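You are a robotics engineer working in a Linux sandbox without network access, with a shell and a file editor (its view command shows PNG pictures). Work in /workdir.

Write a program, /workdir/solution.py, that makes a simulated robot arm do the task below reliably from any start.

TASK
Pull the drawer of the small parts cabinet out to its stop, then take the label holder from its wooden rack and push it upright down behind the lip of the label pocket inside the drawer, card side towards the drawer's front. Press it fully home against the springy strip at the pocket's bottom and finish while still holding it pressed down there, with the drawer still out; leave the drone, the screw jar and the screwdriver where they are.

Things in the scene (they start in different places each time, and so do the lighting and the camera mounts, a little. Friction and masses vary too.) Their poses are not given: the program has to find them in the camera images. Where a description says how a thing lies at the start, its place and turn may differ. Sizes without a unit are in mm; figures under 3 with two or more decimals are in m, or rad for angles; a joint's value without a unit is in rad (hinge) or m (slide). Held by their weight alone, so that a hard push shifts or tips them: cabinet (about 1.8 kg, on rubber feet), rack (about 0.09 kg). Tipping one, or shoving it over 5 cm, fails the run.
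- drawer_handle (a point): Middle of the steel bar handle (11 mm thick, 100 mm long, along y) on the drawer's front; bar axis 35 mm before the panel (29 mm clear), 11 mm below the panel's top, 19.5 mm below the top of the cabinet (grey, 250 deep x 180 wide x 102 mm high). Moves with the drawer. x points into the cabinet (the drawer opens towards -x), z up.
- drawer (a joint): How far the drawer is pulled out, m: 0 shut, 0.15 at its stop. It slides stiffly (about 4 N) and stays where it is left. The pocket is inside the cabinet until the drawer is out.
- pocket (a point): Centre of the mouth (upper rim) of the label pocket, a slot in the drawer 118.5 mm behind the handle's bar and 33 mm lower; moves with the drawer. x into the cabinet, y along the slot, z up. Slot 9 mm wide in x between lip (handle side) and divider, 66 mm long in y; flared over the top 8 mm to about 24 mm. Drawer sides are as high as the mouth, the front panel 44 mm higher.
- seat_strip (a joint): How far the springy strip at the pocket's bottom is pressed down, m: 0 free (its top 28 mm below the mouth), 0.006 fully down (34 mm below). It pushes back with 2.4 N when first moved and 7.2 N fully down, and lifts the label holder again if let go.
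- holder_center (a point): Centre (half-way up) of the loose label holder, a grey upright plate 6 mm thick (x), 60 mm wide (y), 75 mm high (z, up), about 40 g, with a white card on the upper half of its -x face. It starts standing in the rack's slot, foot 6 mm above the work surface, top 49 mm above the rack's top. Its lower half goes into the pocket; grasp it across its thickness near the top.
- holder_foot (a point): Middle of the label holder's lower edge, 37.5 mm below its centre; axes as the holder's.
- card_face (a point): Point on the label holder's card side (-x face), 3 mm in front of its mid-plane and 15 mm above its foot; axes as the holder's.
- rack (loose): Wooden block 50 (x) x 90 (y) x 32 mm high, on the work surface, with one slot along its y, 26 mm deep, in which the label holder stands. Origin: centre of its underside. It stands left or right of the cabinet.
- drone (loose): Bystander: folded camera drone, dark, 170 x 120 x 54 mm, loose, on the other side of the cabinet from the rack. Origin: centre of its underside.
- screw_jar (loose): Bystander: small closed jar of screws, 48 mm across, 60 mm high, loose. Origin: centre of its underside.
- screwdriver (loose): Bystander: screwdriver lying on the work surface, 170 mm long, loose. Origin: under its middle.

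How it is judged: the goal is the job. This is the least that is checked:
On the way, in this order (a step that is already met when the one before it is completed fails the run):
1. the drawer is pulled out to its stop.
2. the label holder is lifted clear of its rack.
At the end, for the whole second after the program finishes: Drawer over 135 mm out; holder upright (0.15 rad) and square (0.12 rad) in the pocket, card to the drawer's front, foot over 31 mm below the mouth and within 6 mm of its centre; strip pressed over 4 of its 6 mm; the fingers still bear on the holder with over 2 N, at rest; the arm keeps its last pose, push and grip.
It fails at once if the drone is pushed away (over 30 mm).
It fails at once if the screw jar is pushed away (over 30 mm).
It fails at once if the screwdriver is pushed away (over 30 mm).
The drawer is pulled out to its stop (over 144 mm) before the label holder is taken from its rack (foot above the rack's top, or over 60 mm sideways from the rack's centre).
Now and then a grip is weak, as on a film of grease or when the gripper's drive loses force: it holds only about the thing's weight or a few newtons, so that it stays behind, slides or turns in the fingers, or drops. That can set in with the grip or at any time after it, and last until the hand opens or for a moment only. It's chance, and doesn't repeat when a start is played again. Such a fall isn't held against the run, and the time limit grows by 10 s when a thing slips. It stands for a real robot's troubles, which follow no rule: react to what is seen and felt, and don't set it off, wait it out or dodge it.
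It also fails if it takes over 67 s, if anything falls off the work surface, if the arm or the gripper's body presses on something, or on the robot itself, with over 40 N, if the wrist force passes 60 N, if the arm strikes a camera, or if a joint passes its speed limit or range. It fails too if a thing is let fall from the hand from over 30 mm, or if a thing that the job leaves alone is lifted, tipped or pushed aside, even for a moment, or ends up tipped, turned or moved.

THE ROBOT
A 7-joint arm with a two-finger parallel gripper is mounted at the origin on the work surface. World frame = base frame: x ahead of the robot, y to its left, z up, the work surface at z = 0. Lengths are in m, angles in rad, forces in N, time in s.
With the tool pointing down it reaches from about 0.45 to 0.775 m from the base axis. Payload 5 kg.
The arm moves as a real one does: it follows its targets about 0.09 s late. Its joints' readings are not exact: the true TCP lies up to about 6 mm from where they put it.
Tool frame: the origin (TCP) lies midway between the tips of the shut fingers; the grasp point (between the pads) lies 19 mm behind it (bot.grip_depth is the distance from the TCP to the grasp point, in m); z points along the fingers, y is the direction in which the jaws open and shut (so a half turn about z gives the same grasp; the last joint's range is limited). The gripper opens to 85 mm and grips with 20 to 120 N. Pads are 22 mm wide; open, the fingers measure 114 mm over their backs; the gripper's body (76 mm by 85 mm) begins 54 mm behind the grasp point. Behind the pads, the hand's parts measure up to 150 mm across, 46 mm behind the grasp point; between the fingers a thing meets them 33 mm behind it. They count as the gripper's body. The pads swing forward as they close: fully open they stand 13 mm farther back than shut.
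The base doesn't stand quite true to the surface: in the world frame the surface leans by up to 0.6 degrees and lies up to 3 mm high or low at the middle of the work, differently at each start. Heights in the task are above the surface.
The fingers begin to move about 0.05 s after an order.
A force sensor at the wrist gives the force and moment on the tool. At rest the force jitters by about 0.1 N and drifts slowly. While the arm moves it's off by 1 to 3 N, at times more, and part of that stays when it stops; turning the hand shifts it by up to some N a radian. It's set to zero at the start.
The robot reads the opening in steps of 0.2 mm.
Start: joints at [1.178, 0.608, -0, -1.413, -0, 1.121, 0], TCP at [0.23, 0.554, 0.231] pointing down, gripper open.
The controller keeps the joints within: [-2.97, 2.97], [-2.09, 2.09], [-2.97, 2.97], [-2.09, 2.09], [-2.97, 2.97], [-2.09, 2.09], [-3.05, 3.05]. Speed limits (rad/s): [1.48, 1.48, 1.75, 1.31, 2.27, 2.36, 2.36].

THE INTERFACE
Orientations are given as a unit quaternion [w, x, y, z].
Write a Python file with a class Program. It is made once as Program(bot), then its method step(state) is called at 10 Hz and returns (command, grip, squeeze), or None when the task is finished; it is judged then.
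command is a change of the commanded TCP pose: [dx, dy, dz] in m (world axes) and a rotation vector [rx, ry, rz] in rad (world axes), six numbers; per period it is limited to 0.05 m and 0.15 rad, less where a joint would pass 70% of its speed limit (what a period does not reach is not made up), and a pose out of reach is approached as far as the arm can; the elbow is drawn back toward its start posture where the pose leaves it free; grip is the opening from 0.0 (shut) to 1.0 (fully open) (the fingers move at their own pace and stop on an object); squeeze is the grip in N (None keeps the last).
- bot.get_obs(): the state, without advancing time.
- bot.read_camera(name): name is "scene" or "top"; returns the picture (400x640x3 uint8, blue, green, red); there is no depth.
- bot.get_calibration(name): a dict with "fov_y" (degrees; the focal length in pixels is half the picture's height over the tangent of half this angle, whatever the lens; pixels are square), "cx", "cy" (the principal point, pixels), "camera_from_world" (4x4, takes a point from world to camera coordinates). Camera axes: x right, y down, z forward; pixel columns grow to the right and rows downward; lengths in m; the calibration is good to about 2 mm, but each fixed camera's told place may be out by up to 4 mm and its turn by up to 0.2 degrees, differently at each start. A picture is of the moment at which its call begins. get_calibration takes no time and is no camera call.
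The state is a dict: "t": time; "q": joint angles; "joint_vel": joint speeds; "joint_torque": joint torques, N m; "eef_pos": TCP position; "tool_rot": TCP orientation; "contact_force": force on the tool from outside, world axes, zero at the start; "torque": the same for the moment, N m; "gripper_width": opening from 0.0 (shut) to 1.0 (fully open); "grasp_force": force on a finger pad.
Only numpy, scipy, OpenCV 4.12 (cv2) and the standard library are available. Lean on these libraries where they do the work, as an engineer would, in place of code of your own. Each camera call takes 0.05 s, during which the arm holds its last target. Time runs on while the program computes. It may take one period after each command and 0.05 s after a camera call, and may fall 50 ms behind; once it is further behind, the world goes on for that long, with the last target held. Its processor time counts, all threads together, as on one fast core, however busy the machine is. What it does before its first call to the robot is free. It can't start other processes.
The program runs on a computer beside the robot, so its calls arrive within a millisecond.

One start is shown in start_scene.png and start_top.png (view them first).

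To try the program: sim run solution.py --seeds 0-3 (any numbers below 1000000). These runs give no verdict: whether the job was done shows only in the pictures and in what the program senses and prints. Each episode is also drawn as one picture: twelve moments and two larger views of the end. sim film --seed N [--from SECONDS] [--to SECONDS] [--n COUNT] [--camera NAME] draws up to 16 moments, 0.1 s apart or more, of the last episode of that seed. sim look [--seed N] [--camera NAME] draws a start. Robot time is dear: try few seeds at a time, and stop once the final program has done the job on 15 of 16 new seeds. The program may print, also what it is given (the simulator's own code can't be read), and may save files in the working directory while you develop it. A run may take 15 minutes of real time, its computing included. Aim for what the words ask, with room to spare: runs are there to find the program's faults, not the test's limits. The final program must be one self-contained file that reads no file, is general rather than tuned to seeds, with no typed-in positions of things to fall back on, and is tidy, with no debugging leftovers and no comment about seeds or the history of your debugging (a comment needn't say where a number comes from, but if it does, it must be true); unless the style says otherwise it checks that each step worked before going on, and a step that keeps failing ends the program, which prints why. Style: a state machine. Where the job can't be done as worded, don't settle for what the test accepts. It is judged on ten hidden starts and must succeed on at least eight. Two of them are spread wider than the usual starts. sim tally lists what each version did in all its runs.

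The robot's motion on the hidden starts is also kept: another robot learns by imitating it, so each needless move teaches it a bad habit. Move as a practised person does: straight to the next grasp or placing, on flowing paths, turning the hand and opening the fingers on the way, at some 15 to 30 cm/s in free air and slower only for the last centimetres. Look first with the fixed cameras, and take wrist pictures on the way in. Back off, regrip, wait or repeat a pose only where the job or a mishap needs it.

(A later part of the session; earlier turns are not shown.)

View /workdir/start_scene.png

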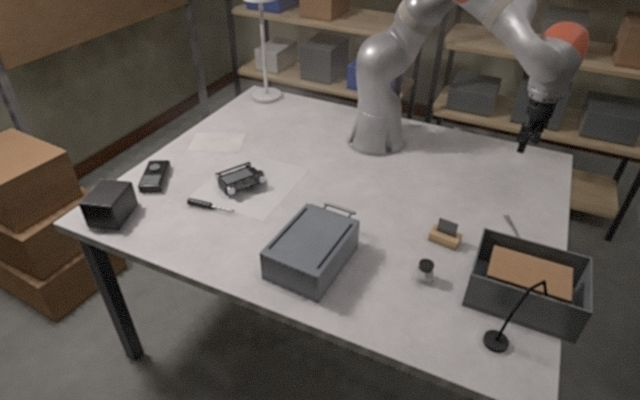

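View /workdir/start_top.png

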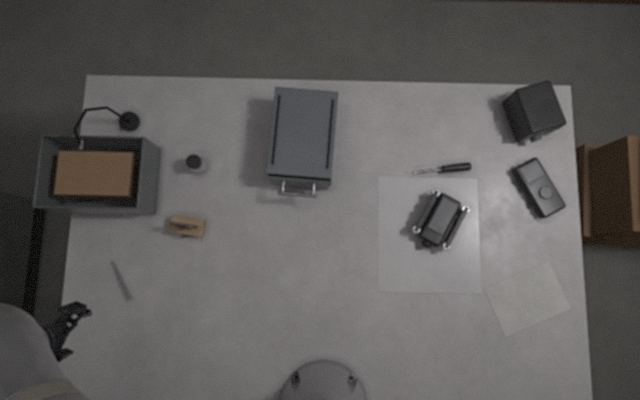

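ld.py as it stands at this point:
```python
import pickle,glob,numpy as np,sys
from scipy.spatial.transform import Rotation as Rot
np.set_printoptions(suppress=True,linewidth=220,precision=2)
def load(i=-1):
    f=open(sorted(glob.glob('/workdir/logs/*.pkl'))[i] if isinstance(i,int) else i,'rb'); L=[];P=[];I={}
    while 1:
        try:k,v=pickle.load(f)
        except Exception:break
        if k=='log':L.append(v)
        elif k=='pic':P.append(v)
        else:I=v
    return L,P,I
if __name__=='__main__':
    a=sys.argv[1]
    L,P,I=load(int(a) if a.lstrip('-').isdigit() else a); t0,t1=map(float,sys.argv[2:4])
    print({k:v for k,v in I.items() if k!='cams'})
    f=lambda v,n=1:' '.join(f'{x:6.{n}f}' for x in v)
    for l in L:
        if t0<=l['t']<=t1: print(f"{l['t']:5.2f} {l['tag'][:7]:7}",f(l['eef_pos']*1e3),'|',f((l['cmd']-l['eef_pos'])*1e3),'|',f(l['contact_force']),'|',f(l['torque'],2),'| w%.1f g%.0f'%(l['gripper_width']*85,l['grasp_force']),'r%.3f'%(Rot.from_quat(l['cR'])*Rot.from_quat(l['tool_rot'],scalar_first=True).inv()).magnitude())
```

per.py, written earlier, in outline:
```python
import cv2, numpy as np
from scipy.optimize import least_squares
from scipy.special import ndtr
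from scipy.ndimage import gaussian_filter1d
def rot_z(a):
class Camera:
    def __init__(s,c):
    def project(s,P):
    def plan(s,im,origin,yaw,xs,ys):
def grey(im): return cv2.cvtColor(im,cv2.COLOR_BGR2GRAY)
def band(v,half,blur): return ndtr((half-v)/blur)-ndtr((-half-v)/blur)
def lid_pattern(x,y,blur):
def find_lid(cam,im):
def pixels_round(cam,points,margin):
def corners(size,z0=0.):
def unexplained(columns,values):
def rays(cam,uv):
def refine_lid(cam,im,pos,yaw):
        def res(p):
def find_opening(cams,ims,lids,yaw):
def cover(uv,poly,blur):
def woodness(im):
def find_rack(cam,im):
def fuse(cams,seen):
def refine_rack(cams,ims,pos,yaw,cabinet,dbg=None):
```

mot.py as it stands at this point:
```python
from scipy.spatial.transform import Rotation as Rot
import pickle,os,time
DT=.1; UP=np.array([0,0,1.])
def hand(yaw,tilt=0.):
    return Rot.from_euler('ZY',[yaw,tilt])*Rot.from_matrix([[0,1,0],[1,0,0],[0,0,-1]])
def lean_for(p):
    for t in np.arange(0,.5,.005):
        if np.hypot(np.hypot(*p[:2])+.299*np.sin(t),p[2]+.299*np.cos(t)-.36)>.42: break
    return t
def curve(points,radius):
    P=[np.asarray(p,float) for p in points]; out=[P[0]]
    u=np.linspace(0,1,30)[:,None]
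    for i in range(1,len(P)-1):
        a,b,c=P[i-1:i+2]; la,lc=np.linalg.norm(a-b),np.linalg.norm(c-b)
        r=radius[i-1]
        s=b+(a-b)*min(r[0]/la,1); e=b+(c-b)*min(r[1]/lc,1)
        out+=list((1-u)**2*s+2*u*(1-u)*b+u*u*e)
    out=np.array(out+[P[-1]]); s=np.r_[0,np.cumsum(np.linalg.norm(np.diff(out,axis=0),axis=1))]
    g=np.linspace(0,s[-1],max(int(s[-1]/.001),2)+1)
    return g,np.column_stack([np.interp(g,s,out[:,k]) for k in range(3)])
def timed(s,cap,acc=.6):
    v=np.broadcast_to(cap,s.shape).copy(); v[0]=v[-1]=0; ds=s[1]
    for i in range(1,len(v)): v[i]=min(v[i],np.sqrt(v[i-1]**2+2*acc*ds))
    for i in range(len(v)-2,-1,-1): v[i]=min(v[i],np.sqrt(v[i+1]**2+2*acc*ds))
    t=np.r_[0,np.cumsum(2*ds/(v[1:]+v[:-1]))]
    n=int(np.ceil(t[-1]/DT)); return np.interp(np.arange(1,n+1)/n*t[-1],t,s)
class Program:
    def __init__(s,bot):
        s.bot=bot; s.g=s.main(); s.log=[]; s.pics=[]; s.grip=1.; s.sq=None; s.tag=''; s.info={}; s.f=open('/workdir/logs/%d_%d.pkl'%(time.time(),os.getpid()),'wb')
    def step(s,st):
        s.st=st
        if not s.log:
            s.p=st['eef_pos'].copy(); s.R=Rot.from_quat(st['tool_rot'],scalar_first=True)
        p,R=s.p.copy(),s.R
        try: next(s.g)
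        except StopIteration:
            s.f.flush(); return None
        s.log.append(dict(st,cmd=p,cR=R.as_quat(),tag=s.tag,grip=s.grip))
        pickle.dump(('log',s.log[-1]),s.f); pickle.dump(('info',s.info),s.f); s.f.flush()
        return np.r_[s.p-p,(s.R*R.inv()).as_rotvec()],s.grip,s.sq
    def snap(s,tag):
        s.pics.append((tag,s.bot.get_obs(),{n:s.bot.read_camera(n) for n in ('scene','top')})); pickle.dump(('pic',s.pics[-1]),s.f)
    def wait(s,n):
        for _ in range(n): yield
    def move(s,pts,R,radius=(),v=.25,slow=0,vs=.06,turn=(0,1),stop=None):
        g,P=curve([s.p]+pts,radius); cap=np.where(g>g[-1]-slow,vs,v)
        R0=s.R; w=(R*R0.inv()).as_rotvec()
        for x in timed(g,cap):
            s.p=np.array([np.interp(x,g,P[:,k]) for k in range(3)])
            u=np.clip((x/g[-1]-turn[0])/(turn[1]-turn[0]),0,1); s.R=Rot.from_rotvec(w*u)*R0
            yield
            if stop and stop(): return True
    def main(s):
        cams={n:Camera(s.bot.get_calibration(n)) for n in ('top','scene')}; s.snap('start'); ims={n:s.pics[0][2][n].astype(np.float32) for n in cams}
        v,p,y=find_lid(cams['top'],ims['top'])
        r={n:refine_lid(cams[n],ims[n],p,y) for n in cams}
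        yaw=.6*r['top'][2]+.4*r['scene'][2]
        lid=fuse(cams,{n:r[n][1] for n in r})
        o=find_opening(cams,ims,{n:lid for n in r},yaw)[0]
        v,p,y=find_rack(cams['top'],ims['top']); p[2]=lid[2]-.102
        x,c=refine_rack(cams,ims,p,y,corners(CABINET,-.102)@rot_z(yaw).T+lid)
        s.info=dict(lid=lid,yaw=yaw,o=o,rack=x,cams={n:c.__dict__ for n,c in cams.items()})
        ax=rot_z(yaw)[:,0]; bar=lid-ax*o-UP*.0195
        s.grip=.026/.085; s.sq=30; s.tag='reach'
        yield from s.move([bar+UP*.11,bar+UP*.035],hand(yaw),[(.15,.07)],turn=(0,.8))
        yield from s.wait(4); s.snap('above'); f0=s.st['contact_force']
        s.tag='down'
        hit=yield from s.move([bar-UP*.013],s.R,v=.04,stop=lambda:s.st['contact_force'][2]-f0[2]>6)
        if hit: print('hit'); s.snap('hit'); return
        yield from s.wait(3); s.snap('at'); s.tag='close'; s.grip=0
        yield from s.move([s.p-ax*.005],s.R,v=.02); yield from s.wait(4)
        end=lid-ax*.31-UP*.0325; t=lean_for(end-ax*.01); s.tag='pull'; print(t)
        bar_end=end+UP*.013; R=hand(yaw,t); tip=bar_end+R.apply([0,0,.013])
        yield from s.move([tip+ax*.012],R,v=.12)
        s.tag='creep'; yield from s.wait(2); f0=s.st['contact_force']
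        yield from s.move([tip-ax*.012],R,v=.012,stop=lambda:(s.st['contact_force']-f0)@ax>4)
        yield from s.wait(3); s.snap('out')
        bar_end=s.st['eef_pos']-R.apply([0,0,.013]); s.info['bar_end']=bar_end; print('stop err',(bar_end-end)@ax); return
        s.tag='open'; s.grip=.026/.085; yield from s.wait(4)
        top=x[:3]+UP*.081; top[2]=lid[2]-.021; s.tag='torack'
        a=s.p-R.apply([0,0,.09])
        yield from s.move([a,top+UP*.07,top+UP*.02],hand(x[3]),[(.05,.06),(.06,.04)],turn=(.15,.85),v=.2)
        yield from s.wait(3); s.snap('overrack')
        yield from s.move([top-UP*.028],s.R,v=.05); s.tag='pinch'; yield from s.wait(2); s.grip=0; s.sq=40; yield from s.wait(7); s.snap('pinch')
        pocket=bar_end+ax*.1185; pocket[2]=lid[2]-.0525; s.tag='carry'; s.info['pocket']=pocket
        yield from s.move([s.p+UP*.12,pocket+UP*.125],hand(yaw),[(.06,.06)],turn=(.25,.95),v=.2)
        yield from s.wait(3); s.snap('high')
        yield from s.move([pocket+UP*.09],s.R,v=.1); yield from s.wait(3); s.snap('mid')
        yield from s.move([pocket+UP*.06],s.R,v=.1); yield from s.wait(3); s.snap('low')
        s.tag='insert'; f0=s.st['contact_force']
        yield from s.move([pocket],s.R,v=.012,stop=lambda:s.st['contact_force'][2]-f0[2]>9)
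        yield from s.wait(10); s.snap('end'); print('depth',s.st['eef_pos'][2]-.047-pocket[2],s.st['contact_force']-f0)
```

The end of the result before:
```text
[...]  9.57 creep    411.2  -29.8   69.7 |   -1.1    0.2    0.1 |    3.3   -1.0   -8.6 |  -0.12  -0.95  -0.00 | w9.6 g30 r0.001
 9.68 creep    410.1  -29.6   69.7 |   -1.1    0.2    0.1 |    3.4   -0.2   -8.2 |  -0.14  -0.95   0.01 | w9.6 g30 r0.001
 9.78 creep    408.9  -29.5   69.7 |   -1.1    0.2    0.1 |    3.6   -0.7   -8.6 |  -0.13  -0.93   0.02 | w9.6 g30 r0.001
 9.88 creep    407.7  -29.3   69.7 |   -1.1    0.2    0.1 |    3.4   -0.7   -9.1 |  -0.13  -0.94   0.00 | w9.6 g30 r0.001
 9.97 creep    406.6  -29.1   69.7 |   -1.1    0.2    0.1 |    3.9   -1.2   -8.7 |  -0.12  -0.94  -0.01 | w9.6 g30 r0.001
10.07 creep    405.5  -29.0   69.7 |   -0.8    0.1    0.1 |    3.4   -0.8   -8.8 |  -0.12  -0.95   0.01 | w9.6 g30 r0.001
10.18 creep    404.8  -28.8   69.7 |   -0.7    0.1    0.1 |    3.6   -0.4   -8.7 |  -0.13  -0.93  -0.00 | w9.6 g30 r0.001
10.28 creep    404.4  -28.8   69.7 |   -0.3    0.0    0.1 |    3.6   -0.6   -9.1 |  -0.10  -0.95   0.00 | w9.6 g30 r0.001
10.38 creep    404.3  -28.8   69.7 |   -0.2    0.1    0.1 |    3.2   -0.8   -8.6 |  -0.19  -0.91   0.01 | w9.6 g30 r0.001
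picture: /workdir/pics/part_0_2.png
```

```bash
cd /workdir; python3 - <<'EOF'
s=open('mot.py').read()
a=s.index("        s.grip=.026/.085; s.sq=30"); b=s.index("        top=x[:3]")
s=s[:a]+'''        W=.036; s.grip=W/.085; s.sq=40; s.tag='reach'
        hook=bar+ax*(.0135-W/2)
        yield from s.move([hook+UP*.11,hook+UP*.035],hand(yaw),[(.15,.07)],turn=(0,.8))
        yield from s.wait(2); s.snap('above'); f0=s.st['contact_force']
        s.tag='down'
        hit=yield from s.move([hook-UP*.012],s.R,v=.05,stop=lambda:s.st['contact_force'][2]-f0[2]>6)
        if hit: print('hit'); s.snap('hit'); return
        s.snap('at')
        end=lid-ax*.31-UP*.0195; t=lean_for(end-ax*.025-UP*.016); s.tag='pull'; print(t)
        R=hand(yaw,t); off=R.apply([0,-(W/2-.0055),.016]); tip=end+off
        assert off@ax<0
        yield from s.move([tip+ax*.010],R,v=.15,turn=(.2,1))
        s.tag='creep'; f0=s.st['contact_force']
        yield from s.move([tip-ax*.012-UP*.001],R,v=.015,stop=lambda:(s.st['contact_force']-f0)@ax>30)
        yield from s.wait(3); s.snap('out')
        bar_end=s.st['eef_pos']-off; s.info['bar_end']=bar_end; print('stop err',(bar_end-end)@ax)
        s.tag='open'; yield from s.move([s.p+ax*.006],R,v=.05)
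'''+s[b:]
s=s.replace("""        yield from s.move([pocket+UP*.09],s.R,v=.1)""","""        f0=s.st['contact_force']
        yield from s.move([pocket+UP*.09],s.R,v=.1)""")
open('mot.py','w').write(s)
EOF
cat per.py mot.py > dev.py; sim run dev.py --seeds 2; python3 ld.py -1 4.6 25
cat > show.py <<'EOF'
from ld import *
import cv2
from per import Camera
a=sys.argv[1]
L,P,I=load(int(a) if a.lstrip('-').isdigit() else a)
cams={}
for n,d in I['cams'].items():
    c=Camera.__new__(Camera); c.__dict__=d; cams[n]=c
T=[]
for tag,st,ims in P[1:]:
    uv=cams['scene'].project(st['eef_pos']); c0=uv.astype(int)-[40,40]
    im=np.clip(cv2.resize(ims['scene'][c0[1]:c0[1]+80,c0[0]:c0[0]+80],None,fx=5,fy=5,interpolation=cv2.INTER_CUBIC)*1.3,0,255).astype(np.uint8)
    cv2.circle(im,tuple(((uv-c0+.5)*5).astype(int)),2,(0,255,0),-1); cv2.putText(im,tag,(5,20),0,.7,(0,0,255),2); T.append(im)
for tag,st,ims in P[1:]:
  if tag in('overrack','pinch'):
    uv=cams['top'].project(I['pocket']); c0=uv.astype(int)-[50,50]
    im=np.clip(cv2.resize(ims['top'][c0[1]:c0[1]+100,c0[0]:c0[0]+100],None,fx=4,fy=4,interpolation=cv2.INTER_CUBIC)*1.6,0,255).astype(np.uint8);T.append(im)
while len(T)%4:T.append(T[0]*0)
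cv2.imwrite('z.png',np.vstack([np.hstack(T[i:i+4]) for i in range(0,len(T),4)]))
EOF
python3 show.py -1
```

View /workdir/z.png

```text
seed 2: ran (23.57 s, 0.07 s of it while the program computed)
  peaks (forces smoothed over 0.04 s; joint_speed as a share of its limit): {'wrist_N': 14.93, 'joint_speed': 0.36}
  printed:
    0.095
    stop err -0.011166114111411662
    depth -0.031007143080419443 [-2.56619607  2.30449675 15.08259033]
seed 2 drawn, picture: /workdir/pics/film_19_2.png
1 run
{'lid': array([ 0.72, -0.08,  0.1 ]), 'yaw': np.float64(-0.1481745819583844), 'o': np.float64(0.17600000000000005), 'rack': array([ 0.48, -0.24, -0.01, -0.14,  0.  , -0.  ]), 'bar_end': array([ 0.41, -0.03,  0.08]), 'pocket': array([ 0.52, -0.05,  0.05])}
 4.67 down     544.6  -49.7   86.2 |   -0.0    0.0   -3.6 |    0.3   -0.1    0.4 |  -0.01   0.00  -0.01 | w35.9 g0 r0.000
 4.77 down     544.6  -49.7   81.6 |   -0.0    0.0   -3.6 |    0.4    0.2   -0.2 |   0.01  -0.00   0.01 | w35.9 g0 r0.000
 4.87 down     544.6  -49.7   76.9 |   -0.0    0.0   -3.6 |    0.2   -0.1    0.0 |   0.01  -0.01   0.01 | w35.9 g0 r0.000
 4.97 pull     544.6  -49.7   72.9 |    0.0   -0.0   -2.1 |   -0.2   -0.3   -0.2 |   0.01   0.01  -0.00 | w35.9 g0 r0.000
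 5.17 pull     543.7  -49.6   70.7 |   -1.7    0.3    0.0 |    0.2   -0.4   -0.3 |  -0.00  -0.01   0.00 | w35.9 g0 r0.000
 5.27 pull     539.6  -49.0   70.7 |   -5.7    0.9   -0.1 |    1.1   -0.3    0.0 |  -0.01  -0.02  -0.00 | w35.9 g0 r0.000
 5.37 pull     530.7  -47.6   70.5 |   -9.8    1.4   -0.2 |   12.9   -1.0   -1.1 |  -0.17  -1.56  -0.01 | w36.1 g3 r0.001
 5.47 pull     518.0  -45.7   70.3 |  -11.2    1.6   -0.3 |    4.9   -0.4    1.8 |   0.00  -1.04  -0.01 | w36.1 g2 r0.008
 5.57 pull     504.2  -43.6   70.2 |  -11.5    1.7   -0.5 |    4.6    0.2    4.3 |  -0.05  -1.07  -0.02 | w36.1 g2 r0.011
 5.67 pull     490.1  -41.5   69.9 |  -11.5    1.7   -0.4 |    5.2   -1.0    3.2 |  -0.10  -1.05  -0.01 | w36.1 g2 r0.011
 5.77 pull     476.0  -39.5   69.6 |  -11.5    1.7   -0.4 |    5.2   -1.5    4.5 |  -0.11  -1.05  -0.02 | w36.1 g2 r0.011
 5.87 pull     461.9  -37.4   69.2 |  -11.5    1.7   -0.4 |    4.6   -2.1    3.6 |  -0.14  -1.07  -0.00 | w36.1 g2 r0.011
 5.97 pull     447.8  -35.2   68.9 |  -11.5    1.7   -0.4 |    4.3   -0.4    3.5 |  -0.15  -1.05   0.00 | w36.1 g2 r0.011
 6.07 pull     434.1  -33.2   68.6 |  -10.7    1.6   -0.4 |    4.0   -0.6    3.9 |  -0.11  -1.04  -0.01 | w36.1 g2 r0.011
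 6.17 pull     422.5  -31.5   68.4 |   -7.2    1.0   -0.3 |    3.8   -0.6    3.0 |  -0.09  -0.92  -0.01 | w36.1 g2 r0.007
 6.27 creep    415.7  -30.5   68.2 |   -3.1    0.4   -0.2 |    3.7   -1.4    2.5 |  -0.09  -0.84  -0.01 | w36.1 g2 r0.003
 6.37 creep    413.2  -30.1   68.2 |   -1.3    0.2   -0.2 |    3.9   -1.0    2.6 |  -0.19  -0.86  -0.01 | w36.1 g2 r0.001
 6.47 creep    412.2  -30.0   68.1 |   -1.3    0.2   -0.2 |    3.9   -1.1    3.0 |  -0.22  -0.89  -0.03 | w36.1 g2 r0.001
 6.57 creep    411.0  -29.8   68.1 |   -1.6    0.2   -0.2 |    4.0   -1.1    2.9 |  -0.23  -0.89  -0.01 | w36.1 g2 r0.001
 6.67 creep    409.6  -29.6   68.0 |   -1.6    0.2   -0.2 |    3.8   -1.3    2.6 |  -0.19  -0.90  -0.02 | w36.1 g2 r0.001
 6.77 creep    408.2  -29.4   67.9 |   -1.6    0.2   -0.2 |    4.8   -0.7    2.6 |  -0.16  -0.91  -0.00 | w36.1 g2 r0.001
 6.87 creep    406.8  -29.2   67.9 |   -1.6    0.2   -0.2 |    4.4   -1.0    3.1 |  -0.18  -0.89  -0.01 | w36.1 g2 r0.001
 6.97 creep    405.4  -28.9   67.8 |   -1.6    0.2   -0.2 |    4.2   -0.9    3.0 |  -0.17  -0.92  -0.02 | w36.1 g2 r0.001
 7.07 creep    404.0  -28.7   67.8 |   -1.6    0.2   -0.2 |    4.0   -1.1    3.0 |  -0.16  -0.90  -0.02 | w36.1 g2 r0.001
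 7.17 creep    402.6  -28.5   67.7 |   -1.6    0.2   -0.2 |    4.2   -0.9    2.9 |  -0.17  -0.91  -0.01 | w36.1 g2 r0.001
 7.27 creep    401.2  -28.3   67.6 |   -1.6    0.2   -0.2 |    3.8   -0.7    3.4 |  -0.11  -0.90  -0.02 | w36.1 g2 r0.001
 7.37 creep    399.8  -28.1   67.6 |   -1.6    0.2   -0.2 |    3.8   -0.4    2.8 |  -0.14  -0.91  -0.01 | w36.1 g2 r0.001
 7.47 creep    398.8  -27.9   67.5 |   -1.9    0.3   -0.2 |    7.1   -1.1    2.4 |  -0.24  -1.53  -0.02 | w36.1 g3 r0.002
 7.57 creep    397.4  -27.7   67.5 |   -1.9    0.3   -0.2 |    6.8   -1.3    2.6 |  -0.24  -1.52  -0.01 | w36.1 g3 r0.002
 7.67 creep    396.0  -27.5   67.4 |   -1.9    0.3   -0.2 |    7.2   -1.3    2.4 |  -0.27  -1.52  -0.02 | w36.1 g3 r0.002
 7.77 creep    394.6  -27.3   67.3 |   -1.9    0.3   -0.2 |    6.9   -1.3    2.2 |  -0.27  -1.53  -0.03 | w36.1 g3 r0.002
 7.87 creep    393.3  -27.1   67.3 |   -1.8    0.2   -0.2 |    6.8   -1.3    2.4 |  -0.26  -1.52  -0.03 | w36.1 g3 r0.002
 7.97 creep    392.3  -27.0   67.2 |   -1.4    0.2   -0.2 |    7.2   -1.6    2.6 |  -0.26  -1.51  -0.01 | w36.1 g3 r0.002
 8.07 creep    391.7  -26.9   67.2 |   -0.9    0.1   -0.2 |    7.0   -1.1    2.7 |  -0.24  -1.50  -0.02 | w36.1 g3 r0.002
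 8.17 creep    391.7  -26.9   67.2 |   -0.8    0.1   -0.2 |    7.4   -1.8    2.5 |  -0.33  -1.49  -0.01 | w36.1 g3 r0.002
 8.27 open     391.7  -26.9   67.2 |   -0.8    0.1   -0.2 |    7.0   -1.7    2.7 |  -0.38  -1.52  -0.02 | w36.1 g3 r0.002
 8.47 open     391.9  -26.9   67.2 |    0.4   -0.0   -0.1 |    4.6   -1.0    3.0 |  -0.17  -0.91  -0.01 | w36.1 g2 r0.001
 8.57 open     393.2  -27.1   67.1 |    2.2   -0.4   -0.0 |   -0.1   -0.3   -0.4 |  -0.02  -0.08  -0.01 | w35.9 g0 r0.000
 8.67 torack   395.6  -27.5   67.1 |    1.2   -0.2   -0.0 |    0.4   -0.3    0.0 |  -0.02  -0.11  -0.00 | w35.9 g0 r0.000
 8.77 torack   396.7  -27.6   68.0 |    0.4   -0.1    2.0 |   -0.0   -0.4   -1.0 |  -0.02  -0.12   0.01 | w35.9 g0 r0.000
 8.87 torack   397.2  -27.7   72.5 |    0.7   -0.1    6.2 |   -0.0    0.1   -0.5 |  -0.01  -0.10   0.01 | w35.9 g0 r0.000
 8.97 torack   398.2  -27.8   82.6 |    1.1   -0.2   10.7 |   -0.3   -0.3   -1.3 |   0.00  -0.11   0.00 | w35.9 g0 r0.001
 9.07 torack   399.7  -28.1   98.1 |    1.4   -0.4   14.4 |    0.1   -0.6   -1.0 |  -0.02  -0.10   0.02 | w35.9 g0 r0.000
 9.17 torack   402.3  -29.9  116.7 |    2.3   -3.3   14.5 |    0.3   -0.6   -0.7 |   0.02  -0.09  -0.02 | w35.9 g0 r0.005
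 9.27 torack   406.4  -36.6  134.1 |    3.9   -8.6   11.5 |    0.1    0.7    0.0 |   0.04  -0.08  -0.01 | w35.9 g0 r0.006
 9.37 torack   412.3  -49.4  146.7 |    4.8  -12.6    6.4 |   -0.1    1.1    0.8 |   0.04  -0.07   0.01 | w35.9 g0 r0.006
 9.47 torack   419.0  -66.3  153.1 |    5.0  -14.1    2.1 |    0.6    0.6    0.4 |   0.01  -0.07  -0.02 | w35.9 g0 r0.006
 9.57 torack   425.8  -84.5  154.9 |    4.9  -14.3   -0.1 |    1.0   -0.2    0.1 |  -0.01  -0.07   0.00 | w35.9 g0 r0.006
 9.67 torack   432.5 -103.0  154.8 |    5.0  -14.4   -0.3 |    0.4    0.5    0.1 |  -0.00  -0.06   0.01 | w35.9 g0 r0.006
 9.77 torack   439.3 -121.6  154.3 |    5.0  -14.4   -0.4 |    0.2   -0.5   -0.5 |  -0.01  -0.06   0.01 | w35.9 g0 r0.006
 9.87 torack   446.1 -140.1  153.9 |    5.0  -14.4   -0.4 |   -0.2    0.2   -0.3 |  -0.00  -0.02  -0.02 | w35.9 g0 r0.006
 9.97 torack   452.8 -158.7  153.4 |    5.0  -14.4   -0.4 |   -0.1   -0.8    1.0 |   0.01  -0.03   0.01 | w35.9 g0 r0.006
10.07 torack   459.6 -177.2  152.9 |    5.0  -14.4   -0.5 |   -0.0   -0.6    0.9 |   0.00  -0.04   0.00 | w35.9 g0 r0.006
10.17 torack   466.4 -195.6  151.6 |    4.9  -14.2   -2.1 |    0.4   -0.4    0.6 |   0.00  -0.02  -0.00 | w35.9 g0 r0.006
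10.27 torack   473.0 -213.7  147.4 |    4.6  -13.2   -5.6 |    0.6   -0.9    0.8 |  -0.02  -0.02   0.01 | w35.9 g0 r0.005
10.37 torack   478.6 -229.2  138.0 |    3.2   -9.2  -10.7 |   -0.0   -1.5    1.3 |  -0.05  -0.02  -0.01 | w35.9 g0 r0.000
10.47 torack   481.8 -238.4  124.0 |    1.0   -2.8  -11.0 |   -0.2   -1.4   -0.2 |  -0.07  -0.03  -0.01 | w35.9 g0 r0.001
10.57 torack   482.5 -241.0  111.4 |    0.2   -0.3   -7.2 |    0.2   -0.5   -1.3 |  -0.02   0.01  -0.01 | w35.9 g0 r0.000
10.67 torack   482.6 -241.1  104.0 |    0.2   -0.1   -2.7 |    0.4    0.4   -1.1 |   0.00  -0.00   0.00 | w35.9 g0 r0.000
10.77 torack   482.7 -241.2  101.5 |    0.1   -0.1   -0.2 |    0.2   -0.4   -0.5 |  -0.00   0.01  -0.01 | w35.9 g0 r0.000
10.87 torack   482.7 -241.2  101.3 |    0.0   -0.0    0.0 |    0.0   -0.3   -0.2 |   0.00  -0.02  -0.00 | w35.9 g0 r0.000
10.97 torack   482.8 -241.2  101.3 |    0.0   -0.0    0.0 |   -0.1   -0.2   -0.0 |   0.00  -0.01   0.00 | w35.9 g0 r0.000
11.17 torack   482.8 -241.2  100.5 |   -0.1    0.0   -1.8 |   -0.1   -0.1    0.4 |   0.00   0.01   0.01 | w35.9 g0 r0.000
11.27 torack   482.8 -241.2   97.4 |   -0.1    0.0   -3.5 |    0.2   -0.1    0.4 |   0.01  -0.00  -0.00 | w35.9 g0 r0.000
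11.37 torack   482.8 -241.2   92.8 |   -0.0    0.0   -3.7 |   -0.1   -0.5   -0.0 |   0.01  -0.02  -0.01 | w35.9 g0 r0.000
11.47 torack   482.8 -241.2   88.1 |   -0.0    0.0   -3.7 |    0.2   -0.3   -0.1 |  -0.00   0.02  -0.00 | w35.9 g0 r0.000
11.57 torack   482.8 -241.2   83.3 |   -0.0    0.0   -3.6 |   -0.1   -0.2   -0.3 |  -0.00  -0.02   0.01 | w35.9 g0 r0.000
11.67 torack   482.8 -241.2   78.6 |   -0.0    0.0   -3.6 |    0.2   -0.3   -0.3 |   0.00  -0.02  -0.00 | w35.9 g0 r0.000
11.77 torack   482.8 -241.2   73.8 |   -0.0    0.0   -3.6 |    0.2    0.2    0.5 |  -0.01   0.01  -0.01 | w35.9 g0 r0.000
11.87 torack   482.8 -241.2   69.1 |   -0.0    0.0   -3.6 |    0.4   -0.3    0.1 |  -0.01   0.00  -0.01 | w35.9 g0 r0.000
11.97 torack   482.8 -241.2   64.3 |   -0.0    0.0   -3.6 |    0.2    0.2    0.5 |  -0.01  -0.00  -0.02 | w35.9 g0 r0.000
12.07 torack   482.8 -241.2   59.6 |   -0.0    0.0   -3.6 |    0.4   -0.2   -0.2 |   0.01   0.01  -0.01 | w35.9 g0 r0.000
12.17 pinch    482.7 -241.2   55.5 |    0.0   -0.0   -2.2 |    0.2    0.5   -0.9 |  -0.01  -0.01  -0.01 | w35.9 g0 r0.000
12.27 pinch    482.7 -241.2   53.5 |    0.1   -0.0   -0.2 |    0.3   -0.4   -0.2 |   0.00   0.00  -0.02 | w35.9 g0 r0.000
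12.37 pinch    482.7 -241.2   53.3 |    0.0   -0.0    0.0 |    0.0   -0.2   -0.1 |   0.01  -0.00  -0.01 | w35.9 g0 r0.000
12.47 pinch    482.8 -241.2   53.3 |    0.0    0.0    0.0 |    0.2   -0.4   -0.1 |   0.01  -0.01   0.00 | w30.2 g0 r0.000
12.57 pinch    482.8 -241.2   53.3 |   -0.0   -0.0   -0.0 |    0.4   -0.3   -0.2 |  -0.01  -0.00   0.00 | w15.3 g0 r0.000
12.67 pinch    482.8 -241.2   53.3 |   -0.0    0.0   -0.0 |    0.4   -0.8   -0.3 |  -0.01  -0.02   0.01 | w5.3 g44 r0.000
12.77 pinch    482.8 -241.2   53.3 |   -0.0    0.0   -0.0 |    0.2   -0.2    0.2 |  -0.01  -0.01   0.01 | w5.3 g44 r0.000
12.87 pinch    482.8 -241.2   53.3 |   -0.0    0.0   -0.0 |    0.1   -0.1    0.5 |  -0.01  -0.02  -0.01 | w5.3 g44 r0.000
12.97 pinch    482.8 -241.2   53.3 |   -0.0    0.0   -0.0 |    0.2   -0.4    0.4 |   0.00   0.00   0.01 | w5.3 g44 r0.000
13.07 carry    482.8 -241.2   53.3 |   -0.0    0.0   -0.0 |    0.2   -0.4   -0.1 |  -0.00  -0.03  -0.01 | w5.3 g44 r0.000
13.27 carry    482.7 -241.2   54.1 |    0.1   -0.1    1.9 |    0.2    0.3   -0.7 |  -0.00   0.00   0.01 | w5.3 g44 r0.000
13.37 carry    482.6 -241.1   58.4 |    0.1   -0.1    5.9 |    0.0   -0.1   -1.5 |   0.00  -0.01   0.00 | w5.9 g7 r0.000
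13.47 carry    482.6 -241.2   67.8 |    0.1   -0.1   10.1 |    0.0    0.1   -1.2 |  -0.01   0.01   0.01 | w5.1 g45 r0.001
13.57 carry    482.7 -241.2   82.6 |    0.1   -0.0   13.8 |   -0.3    0.3   -1.5 |   0.00   0.01   0.01 | w5.1 g45 r0.000
13.67 carry    482.8 -241.2  100.8 |   -0.1    0.0   14.7 |    0.2   -0.7   -0.5 |  -0.00   0.01   0.01 | w5.1 g45 r0.000
13.77 carry    483.0 -240.5  119.8 |    0.2    1.6   14.6 |    0.1   -0.3   -1.1 |  -0.02   0.02  -0.02 | w5.1 g45 r0.000
13.87 carry    483.8 -236.9  138.3 |    0.9    5.2   13.6 |   -0.2   -1.0   -1.2 |  -0.05   0.01   0.02 | w5.1 g45 r0.000
13.97 carry    485.6 -228.2  154.6 |    1.8   10.0   10.4 |   -0.4   -0.7    0.6 |  -0.04   0.01   0.02 | w5.1 g45 r0.000
14.07 carry    488.6 -214.0  166.1 |    2.4   13.2    5.7 |    0.6   -1.0    0.8 |  -0.04   0.00   0.01 | w5.1 g45 r0.001
14.17 carry    492.2 -196.5  171.9 |    2.7   14.3    1.9 |    1.3   -0.5    1.0 |  -0.01   0.01   0.01 | w5.1 g45 r0.000
14.27 carry    496.0 -178.0  173.6 |    2.7   14.4    0.3 |   -0.5    0.5   -0.4 |   0.01   0.01   0.01 | w5.1 g45 r0.000
14.37 carry    499.7 -159.2  173.9 |    2.8   14.4    0.1 |    0.8   -0.5   -0.6 |   0.01  -0.01  -0.00 | w5.1 g45 r0.000
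14.47 carry    503.6 -140.5  174.1 |    2.8   14.4    0.1 |   -0.4   -0.3   -0.4 |   0.01  -0.00  -0.01 | w5.1 g45 r0.000
14.57 carry    507.4 -121.8  174.2 |    2.8   14.4    0.1 |   -0.4    0.4    0.1 |   0.01  -0.01  -0.01 | w5.1 g45 r0.000
14.67 carry    511.2 -103.1  174.3 |    2.8   14.4    0.1 |    0.4    0.7    0.4 |   0.00  -0.01  -0.02 | w5.1 g45 r0.000
14.77 carry    515.0  -84.6  174.5 |    2.7   14.0    0.1 |   -0.3    0.4   -0.1 |   0.00   0.02   0.03 | w5.1 g45 r0.000
14.87 carry    518.4  -67.9  174.6 |    2.1   10.7    0.1 |    0.5    0.4   -0.6 |   0.05  -0.01   0.01 | w5.1 g45 r0.001
14.97 carry    520.8  -55.7  174.7 |    1.3    6.6    0.1 |   -0.5    0.5    0.2 |   0.04  -0.00   0.02 | w5.1 g45 r0.001
15.07 carry    522.2  -48.9  174.8 |    0.5    2.4    0.0 |   -0.2    1.0   -0.0 |   0.03  -0.02   0.01 | w5.1 g45 r0.001
15.17 carry    522.6  -46.7  174.8 |    0.1    0.2    0.0 |   -0.4    0.4   -0.5 |   0.04  -0.02  -0.01 | w5.1 g45 r0.000
15.27 carry    522.7  -46.4  174.8 |    0.0   -0.0    0.0 |   -0.2   -0.3   -0.4 |   0.01   0.01   0.00 | w5.1 g45 r0.000
15.37 carry    522.7  -46.5  174.8 |    0.0   -0.0    0.0 |   -0.2   -0.1   -0.3 |   0.01   0.01   0.00 | w5.1 g45 r0.000
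15.57 carry    522.7  -46.5  174.1 |   -0.0    0.0   -1.5 |   -0.3    0.3    0.3 |   0.02   0.00  -0.00 | w5.1 g45 r0.000
15.67 carry    522.8  -46.5  170.6 |   -0.1    0.0   -4.7 |    0.7    0.3    0.4 |   0.00   0.00  -0.00 | w5.1 g45 r0.000
15.77 carry    522.8  -46.5  163.7 |   -0.1    0.0   -6.4 |    0.3    0.9    0.7 |  -0.00   0.00   0.01 | w5.1 g45 r0.000
15.87 carry    522.7  -46.5  155.3 |   -0.0    0.0   -6.6 |   -0.0    0.4    0.1 |   0.00   0.01  -0.02 | w5.1 g45 r0.000
15.97 carry    522.7  -46.5  147.3 |    0.0   -0.0   -5.3 |    0.6   -0.7   -0.5 |  -0.00  -0.01  -0.02 | w5.1 g45 r0.000
16.07 carry    522.6  -46.4  141.9 |    0.1   -0.0   -2.1 |   -0.0    0.1   -0.9 |   0.01   0.00   0.00 | w5.1 g45 r0.000
16.17 carry    522.6  -46.4  140.0 |    0.1   -0.0   -0.2 |    0.0   -0.2   -0.7 |   0.01   0.02  -0.02 | w5.1 g45 r0.000
16.27 carry    522.7  -46.5  139.8 |    0.0   -0.0    0.0 |    0.4   -0.2   -0.5 |  -0.00  -0.00  -0.00 | w5.1 g45 r0.000
16.37 carry    522.7  -46.5  139.8 |    0.0   -0.0    0.0 |    0.3   -0.3   -0.2 |  -0.00  -0.01   0.01 | w5.1 g45 r0.000
16.57 carry    522.7  -46.5  139.0 |   -0.0    0.0   -1.8 |    0.3   -0.3    0.2 |   0.00   0.01   0.00 | w5.1 g45 r0.000
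16.67 carry    522.8  -46.5  134.9 |   -0.1    0.0   -5.5 |    0.2   -0.1   -0.4 |   0.00  -0.02   0.00 | w5.1 g45 r0.000
16.77 carry    522.8  -46.5  127.1 |   -0.1    0.0   -7.0 |   -0.3   -0.5    0.1 |   0.01   0.00  -0.00 | w5.1 g45 r0.000
16.87 carry    522.7  -46.5  118.5 |   -0.0   -0.0   -6.0 |   -0.2   -0.9   -0.3 |   0.02  -0.00  -0.01 | w5.1 g45 r0.000
16.97 carry    522.6  -46.4  112.2 |    0.1   -0.0   -2.4 |    0.5   -0.4   -1.3 |   0.00  -0.00  -0.01 | w5.1 g45 r0.000
17.07 carry    522.6  -46.4  110.0 |    0.1   -0.0   -0.2 |    0.1    0.3   -1.2 |   0.00  -0.00  -0.01 | w5.1 g45 r0.000
17.17 carry    522.7  -46.5  109.8 |    0.0   -0.0    0.0 |   -0.2   -0.0   -0.5 |  -0.00  -0.00   0.01 | w5.1 g45 r0.000
17.27 insert   522.7  -46.5  109.8 |    0.0   -0.0    0.0 |   -0.1   -0.2   -0.7 |   0.01   0.01  -0.01 | w5.1 g45 r0.000
17.47 insert   522.7  -46.5  109.6 |   -0.0   -0.0   -0.4 |   -0.2   -0.3   -0.9 |   0.03   0.00   0.00 | w5.1 g45 r0.000
17.57 insert   522.7  -46.5  109.0 |    0.0   -0.0   -0.6 |    0.2   -0.1   -0.7 |  -0.01  -0.01  -0.01 | w5.1 g45 r0.000
17.67 insert   522.7  -46.5  108.1 |   -0.0   -0.0   -0.9 |   -0.1   -0.3   -0.6 |   0.02   0.01   0.01 | w5.1 g45 r0.000
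17.77 insert   522.7  -46.5  106.9 |    0.0   -0.0   -0.9 |    0.0   -0.1   -0.8 |   0.01  -0.01   0.01 | w5.1 g45 r0.000
17.87 insert   522.7  -46.5  105.7 |    0.0   -0.0   -0.9 |    0.2    0.1   -0.3 |   0.01   0.00  -0.00 | w5.1 g45 r0.000
17.97 insert   522.7  -46.5  104.6 |    0.0   -0.0   -0.9 |    0.2   -0.2   -0.5 |  -0.00  -0.03  -0.00 | w5.1 g45 r0.000
18.07 insert   522.7  -46.5  103.4 |    0.0   -0.0   -0.9 |    0.2   -0.3    0.1 |  -0.01  -0.01  -0.01 | w5.1 g45 r0.000
18.17 insert   522.7  -46.5  102.2 |    0.0   -0.0   -0.9 |    0.4   -0.1   -0.2 |  -0.01  -0.01   0.01 | w5.1 g45 r0.000
18.27 insert   522.7  -46.5  101.0 |    0.0   -0.0   -0.9 |   -0.0    0.2   -0.0 |  -0.01   0.00   0.00 | w5.1 g45 r0.000
18.37 insert   522.7  -46.5   99.8 |    0.0   -0.0   -0.9 |    0.1    0.1    0.2 |   0.01  -0.01  -0.00 | w5.1 g45 r0.000
18.47 insert   522.7  -46.5   98.6 |    0.0   -0.0   -0.9 |   -0.1    0.2    0.3 |   0.00  -0.02   0.02 | w5.1 g45 r0.000
18.57 insert   522.7  -46.5   97.4 |    0.0    0.0   -0.9 |    0.0    0.3   -0.6 |   0.01  -0.00   0.01 | w5.1 g45 r0.000
18.67 insert   522.7  -46.5   96.2 |    0.0   -0.0   -0.9 |    0.4   -0.1   -0.3 |  -0.01  -0.01  -0.00 | w5.1 g45 r0.000
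18.77 insert   522.7  -46.5   95.0 |    0.0   -0.0   -0.9 |    0.4    0.1   -0.4 |  -0.02  -0.01  -0.00 | w5.1 g45 r0.000
18.87 insert   522.7  -46.5   93.8 |    0.0    0.0   -0.9 |    0.3    0.2   -0.2 |   0.01   0.00   0.01 | w5.1 g45 r0.000
18.97 insert   522.7  -46.5   92.6 |    0.0   -0.0   -0.9 |    0.1    0.5   -0.5 |  -0.00  -0.02  -0.00 | w5.1 g45 r0.000
19.07 insert   522.7  -46.5   91.4 |    0.0    0.0   -0.9 |   -0.3   -0.2   -0.3 |   0.01   0.01  -0.00 | w5.1 g45 r0.000
19.17 insert   522.7  -46.5   90.2 |    0.0   -0.0   -0.9 |   -0.2    0.1   -0.2 |  -0.00   0.00   0.00 | w5.1 g45 r0.000
19.27 insert   522.7  -46.5   89.0 |    0.0    0.0   -0.9 |   -0.0   -0.2   -0.2 |  -0.00  -0.00   0.00 | w5.1 g45 r0.000
19.37 insert   522.7  -46.5   87.9 |    0.0    0.0   -0.9 |    0.2   -0.3   -0.4 |   0.01  -0.00  -0.01 | w5.1 g45 r0.000
19.47 insert   522.7  -46.5   86.7 |    0.0   -0.0   -0.9 |    0.5    0.1   -0.3 |   0.02   0.01  -0.00 | w5.1 g45 r0.000
19.57 insert   522.7  -46.5   85.5 |    0.0   -0.0   -0.9 |   -0.2    0.1   -0.7 |  -0.01  -0.01   0.01 | w5.1 g45 r0.000
19.67 insert   522.7  -46.5   84.3 |    0.0    0.0   -0.9 |   -0.0   -0.3   -0.3 |   0.02  -0.01   0.00 | w5.1 g45 r0.000
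19.77 insert   522.7  -46.5   83.1 |    0.0   -0.0   -0.9 |    0.4    0.0   -0.1 |  -0.01  -0.01   0.00 | w5.1 g45 r0.000
19.87 insert   522.7  -46.5   81.9 |    0.0   -0.0   -0.9 |   -0.2    0.2   -0.7 |   0.00  -0.02   0.02 | w5.1 g45 r0.000
19.97 insert   522.7  -46.5   80.7 |    0.0   -0.0   -0.9 |    0.1    0.2   -0.9 |  -0.01   0.01  -0.01 | w5.1 g45 r0.000
20.07 insert   522.7  -46.5   79.5 |    0.0   -0.0   -0.9 |    0.1   -0.1   -0.3 |   0.01   0.02   0.00 | w5.1 g45 r0.000
20.17 insert   522.7  -46.5   78.3 |    0.0   -0.0   -0.9 |   -0.2   -0.4   -0.5 |  -0.00   0.00   0.00 | w5.1 g45 r0.000
20.27 insert   522.7  -46.5   77.1 |    0.0   -0.0   -0.9 |   -0.1    0.2   -0.8 |   0.01   0.00   0.00 | w5.1 g45 r0.000
20.37 insert   522.7  -46.5   75.9 |    0.0   -0.0   -0.9 |   -0.3   -0.2   -0.7 |   0.01  -0.00  -0.00 | w5.1 g45 r0.000
20.47 insert   522.7  -46.5   74.7 |    0.0   -0.0   -0.9 |    0.1    0.1   -0.5 |   0.02  -0.01  -0.02 | w5.1 g45 r0.000
20.57 insert   522.7  -46.5   73.5 |    0.0   -0.0   -0.9 |    0.1   -0.3   -1.0 |   0.01   0.00  -0.01 | w5.1 g45 r0.000
20.67 insert   522.7  -46.4   72.4 |   -0.0   -0.0   -1.0 |   -0.1    0.4    2.3 |   0.06   0.09  -0.01 | w5.1 g46 r0.000
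20.77 insert   522.7  -46.4   71.2 |   -0.0   -0.0   -1.0 |   -0.1    0.7    3.4 |   0.10   0.13  -0.03 | w5.1 g46 r0.000
20.87 insert   522.8  -46.4   70.1 |   -0.1   -0.0   -1.0 |   -0.5    0.2    4.2 |   0.13   0.15  -0.02 | w5.1 g46 r0.000
20.97 insert   522.8  -46.4   68.9 |   -0.1   -0.1   -1.0 |   -0.3    0.7    5.3 |   0.16   0.17  -0.01 | w5.1 g46 r0.000
21.07 insert   522.8  -46.4   67.7 |   -0.1   -0.1   -1.0 |   -0.7    1.7    6.1 |   0.15   0.20  -0.01 | w5.1 g46 r0.000
21.17 insert   522.8  -46.4   66.6 |   -0.1   -0.1   -1.1 |   -1.5    2.4   15.4 |   0.35   0.41  -0.02 | w5.1 g48 r0.000
21.27 insert   522.8  -46.3   65.9 |   -0.1   -0.1   -0.4 |   -2.3    2.1   13.5 |   0.30   0.59  -0.03 | w5.1 g48 r0.000
21.37 insert   522.8  -46.3   65.8 |   -0.1   -0.1   -0.3 |   -2.8    2.2   14.3 |   0.32   0.71  -0.04 | w5.1 g48 r0.000
21.47 insert   522.8  -46.3   65.8 |   -0.1   -0.1   -0.3 |   -2.7    2.3   14.4 |   0.32   0.72  -0.03 | w5.1 g48 r0.000
21.57 insert   522.8  -46.3   65.8 |   -0.1   -0.1   -0.3 |   -2.5    2.3   14.5 |   0.31   0.73  -0.02 | w5.1 g48 r0.000
21.67 insert   522.8  -46.3   65.8 |   -0.1   -0.1   -0.3 |   -2.9    2.4   14.9 |   0.30   0.73  -0.03 | w5.1 g48 r0.000
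21.77 insert   522.8  -46.3   65.8 |   -0.1   -0.1   -0.3 |   -2.5    2.2   14.5 |   0.32   0.72  -0.02 | w5.1 g48 r0.000
21.87 insert   522.8  -46.3   65.8 |   -0.1   -0.1   -0.3 |   -2.6    2.3   14.5 |   0.30   0.72  -0.04 | w5.1 g48 r0.000
21.97 insert   522.8  -46.3   65.8 |   -0.1   -0.1   -0.3 |   -2.9    2.3   14.6 |   0.31   0.72  -0.02 | w5.1 g48 r0.000
22.07 insert   522.8  -46.3   65.8 |   -0.1   -0.1   -0.3 |   -2.5    2.2   14.7 |   0.32   0.72  -0.02 | w5.1 g48 r0.000
```

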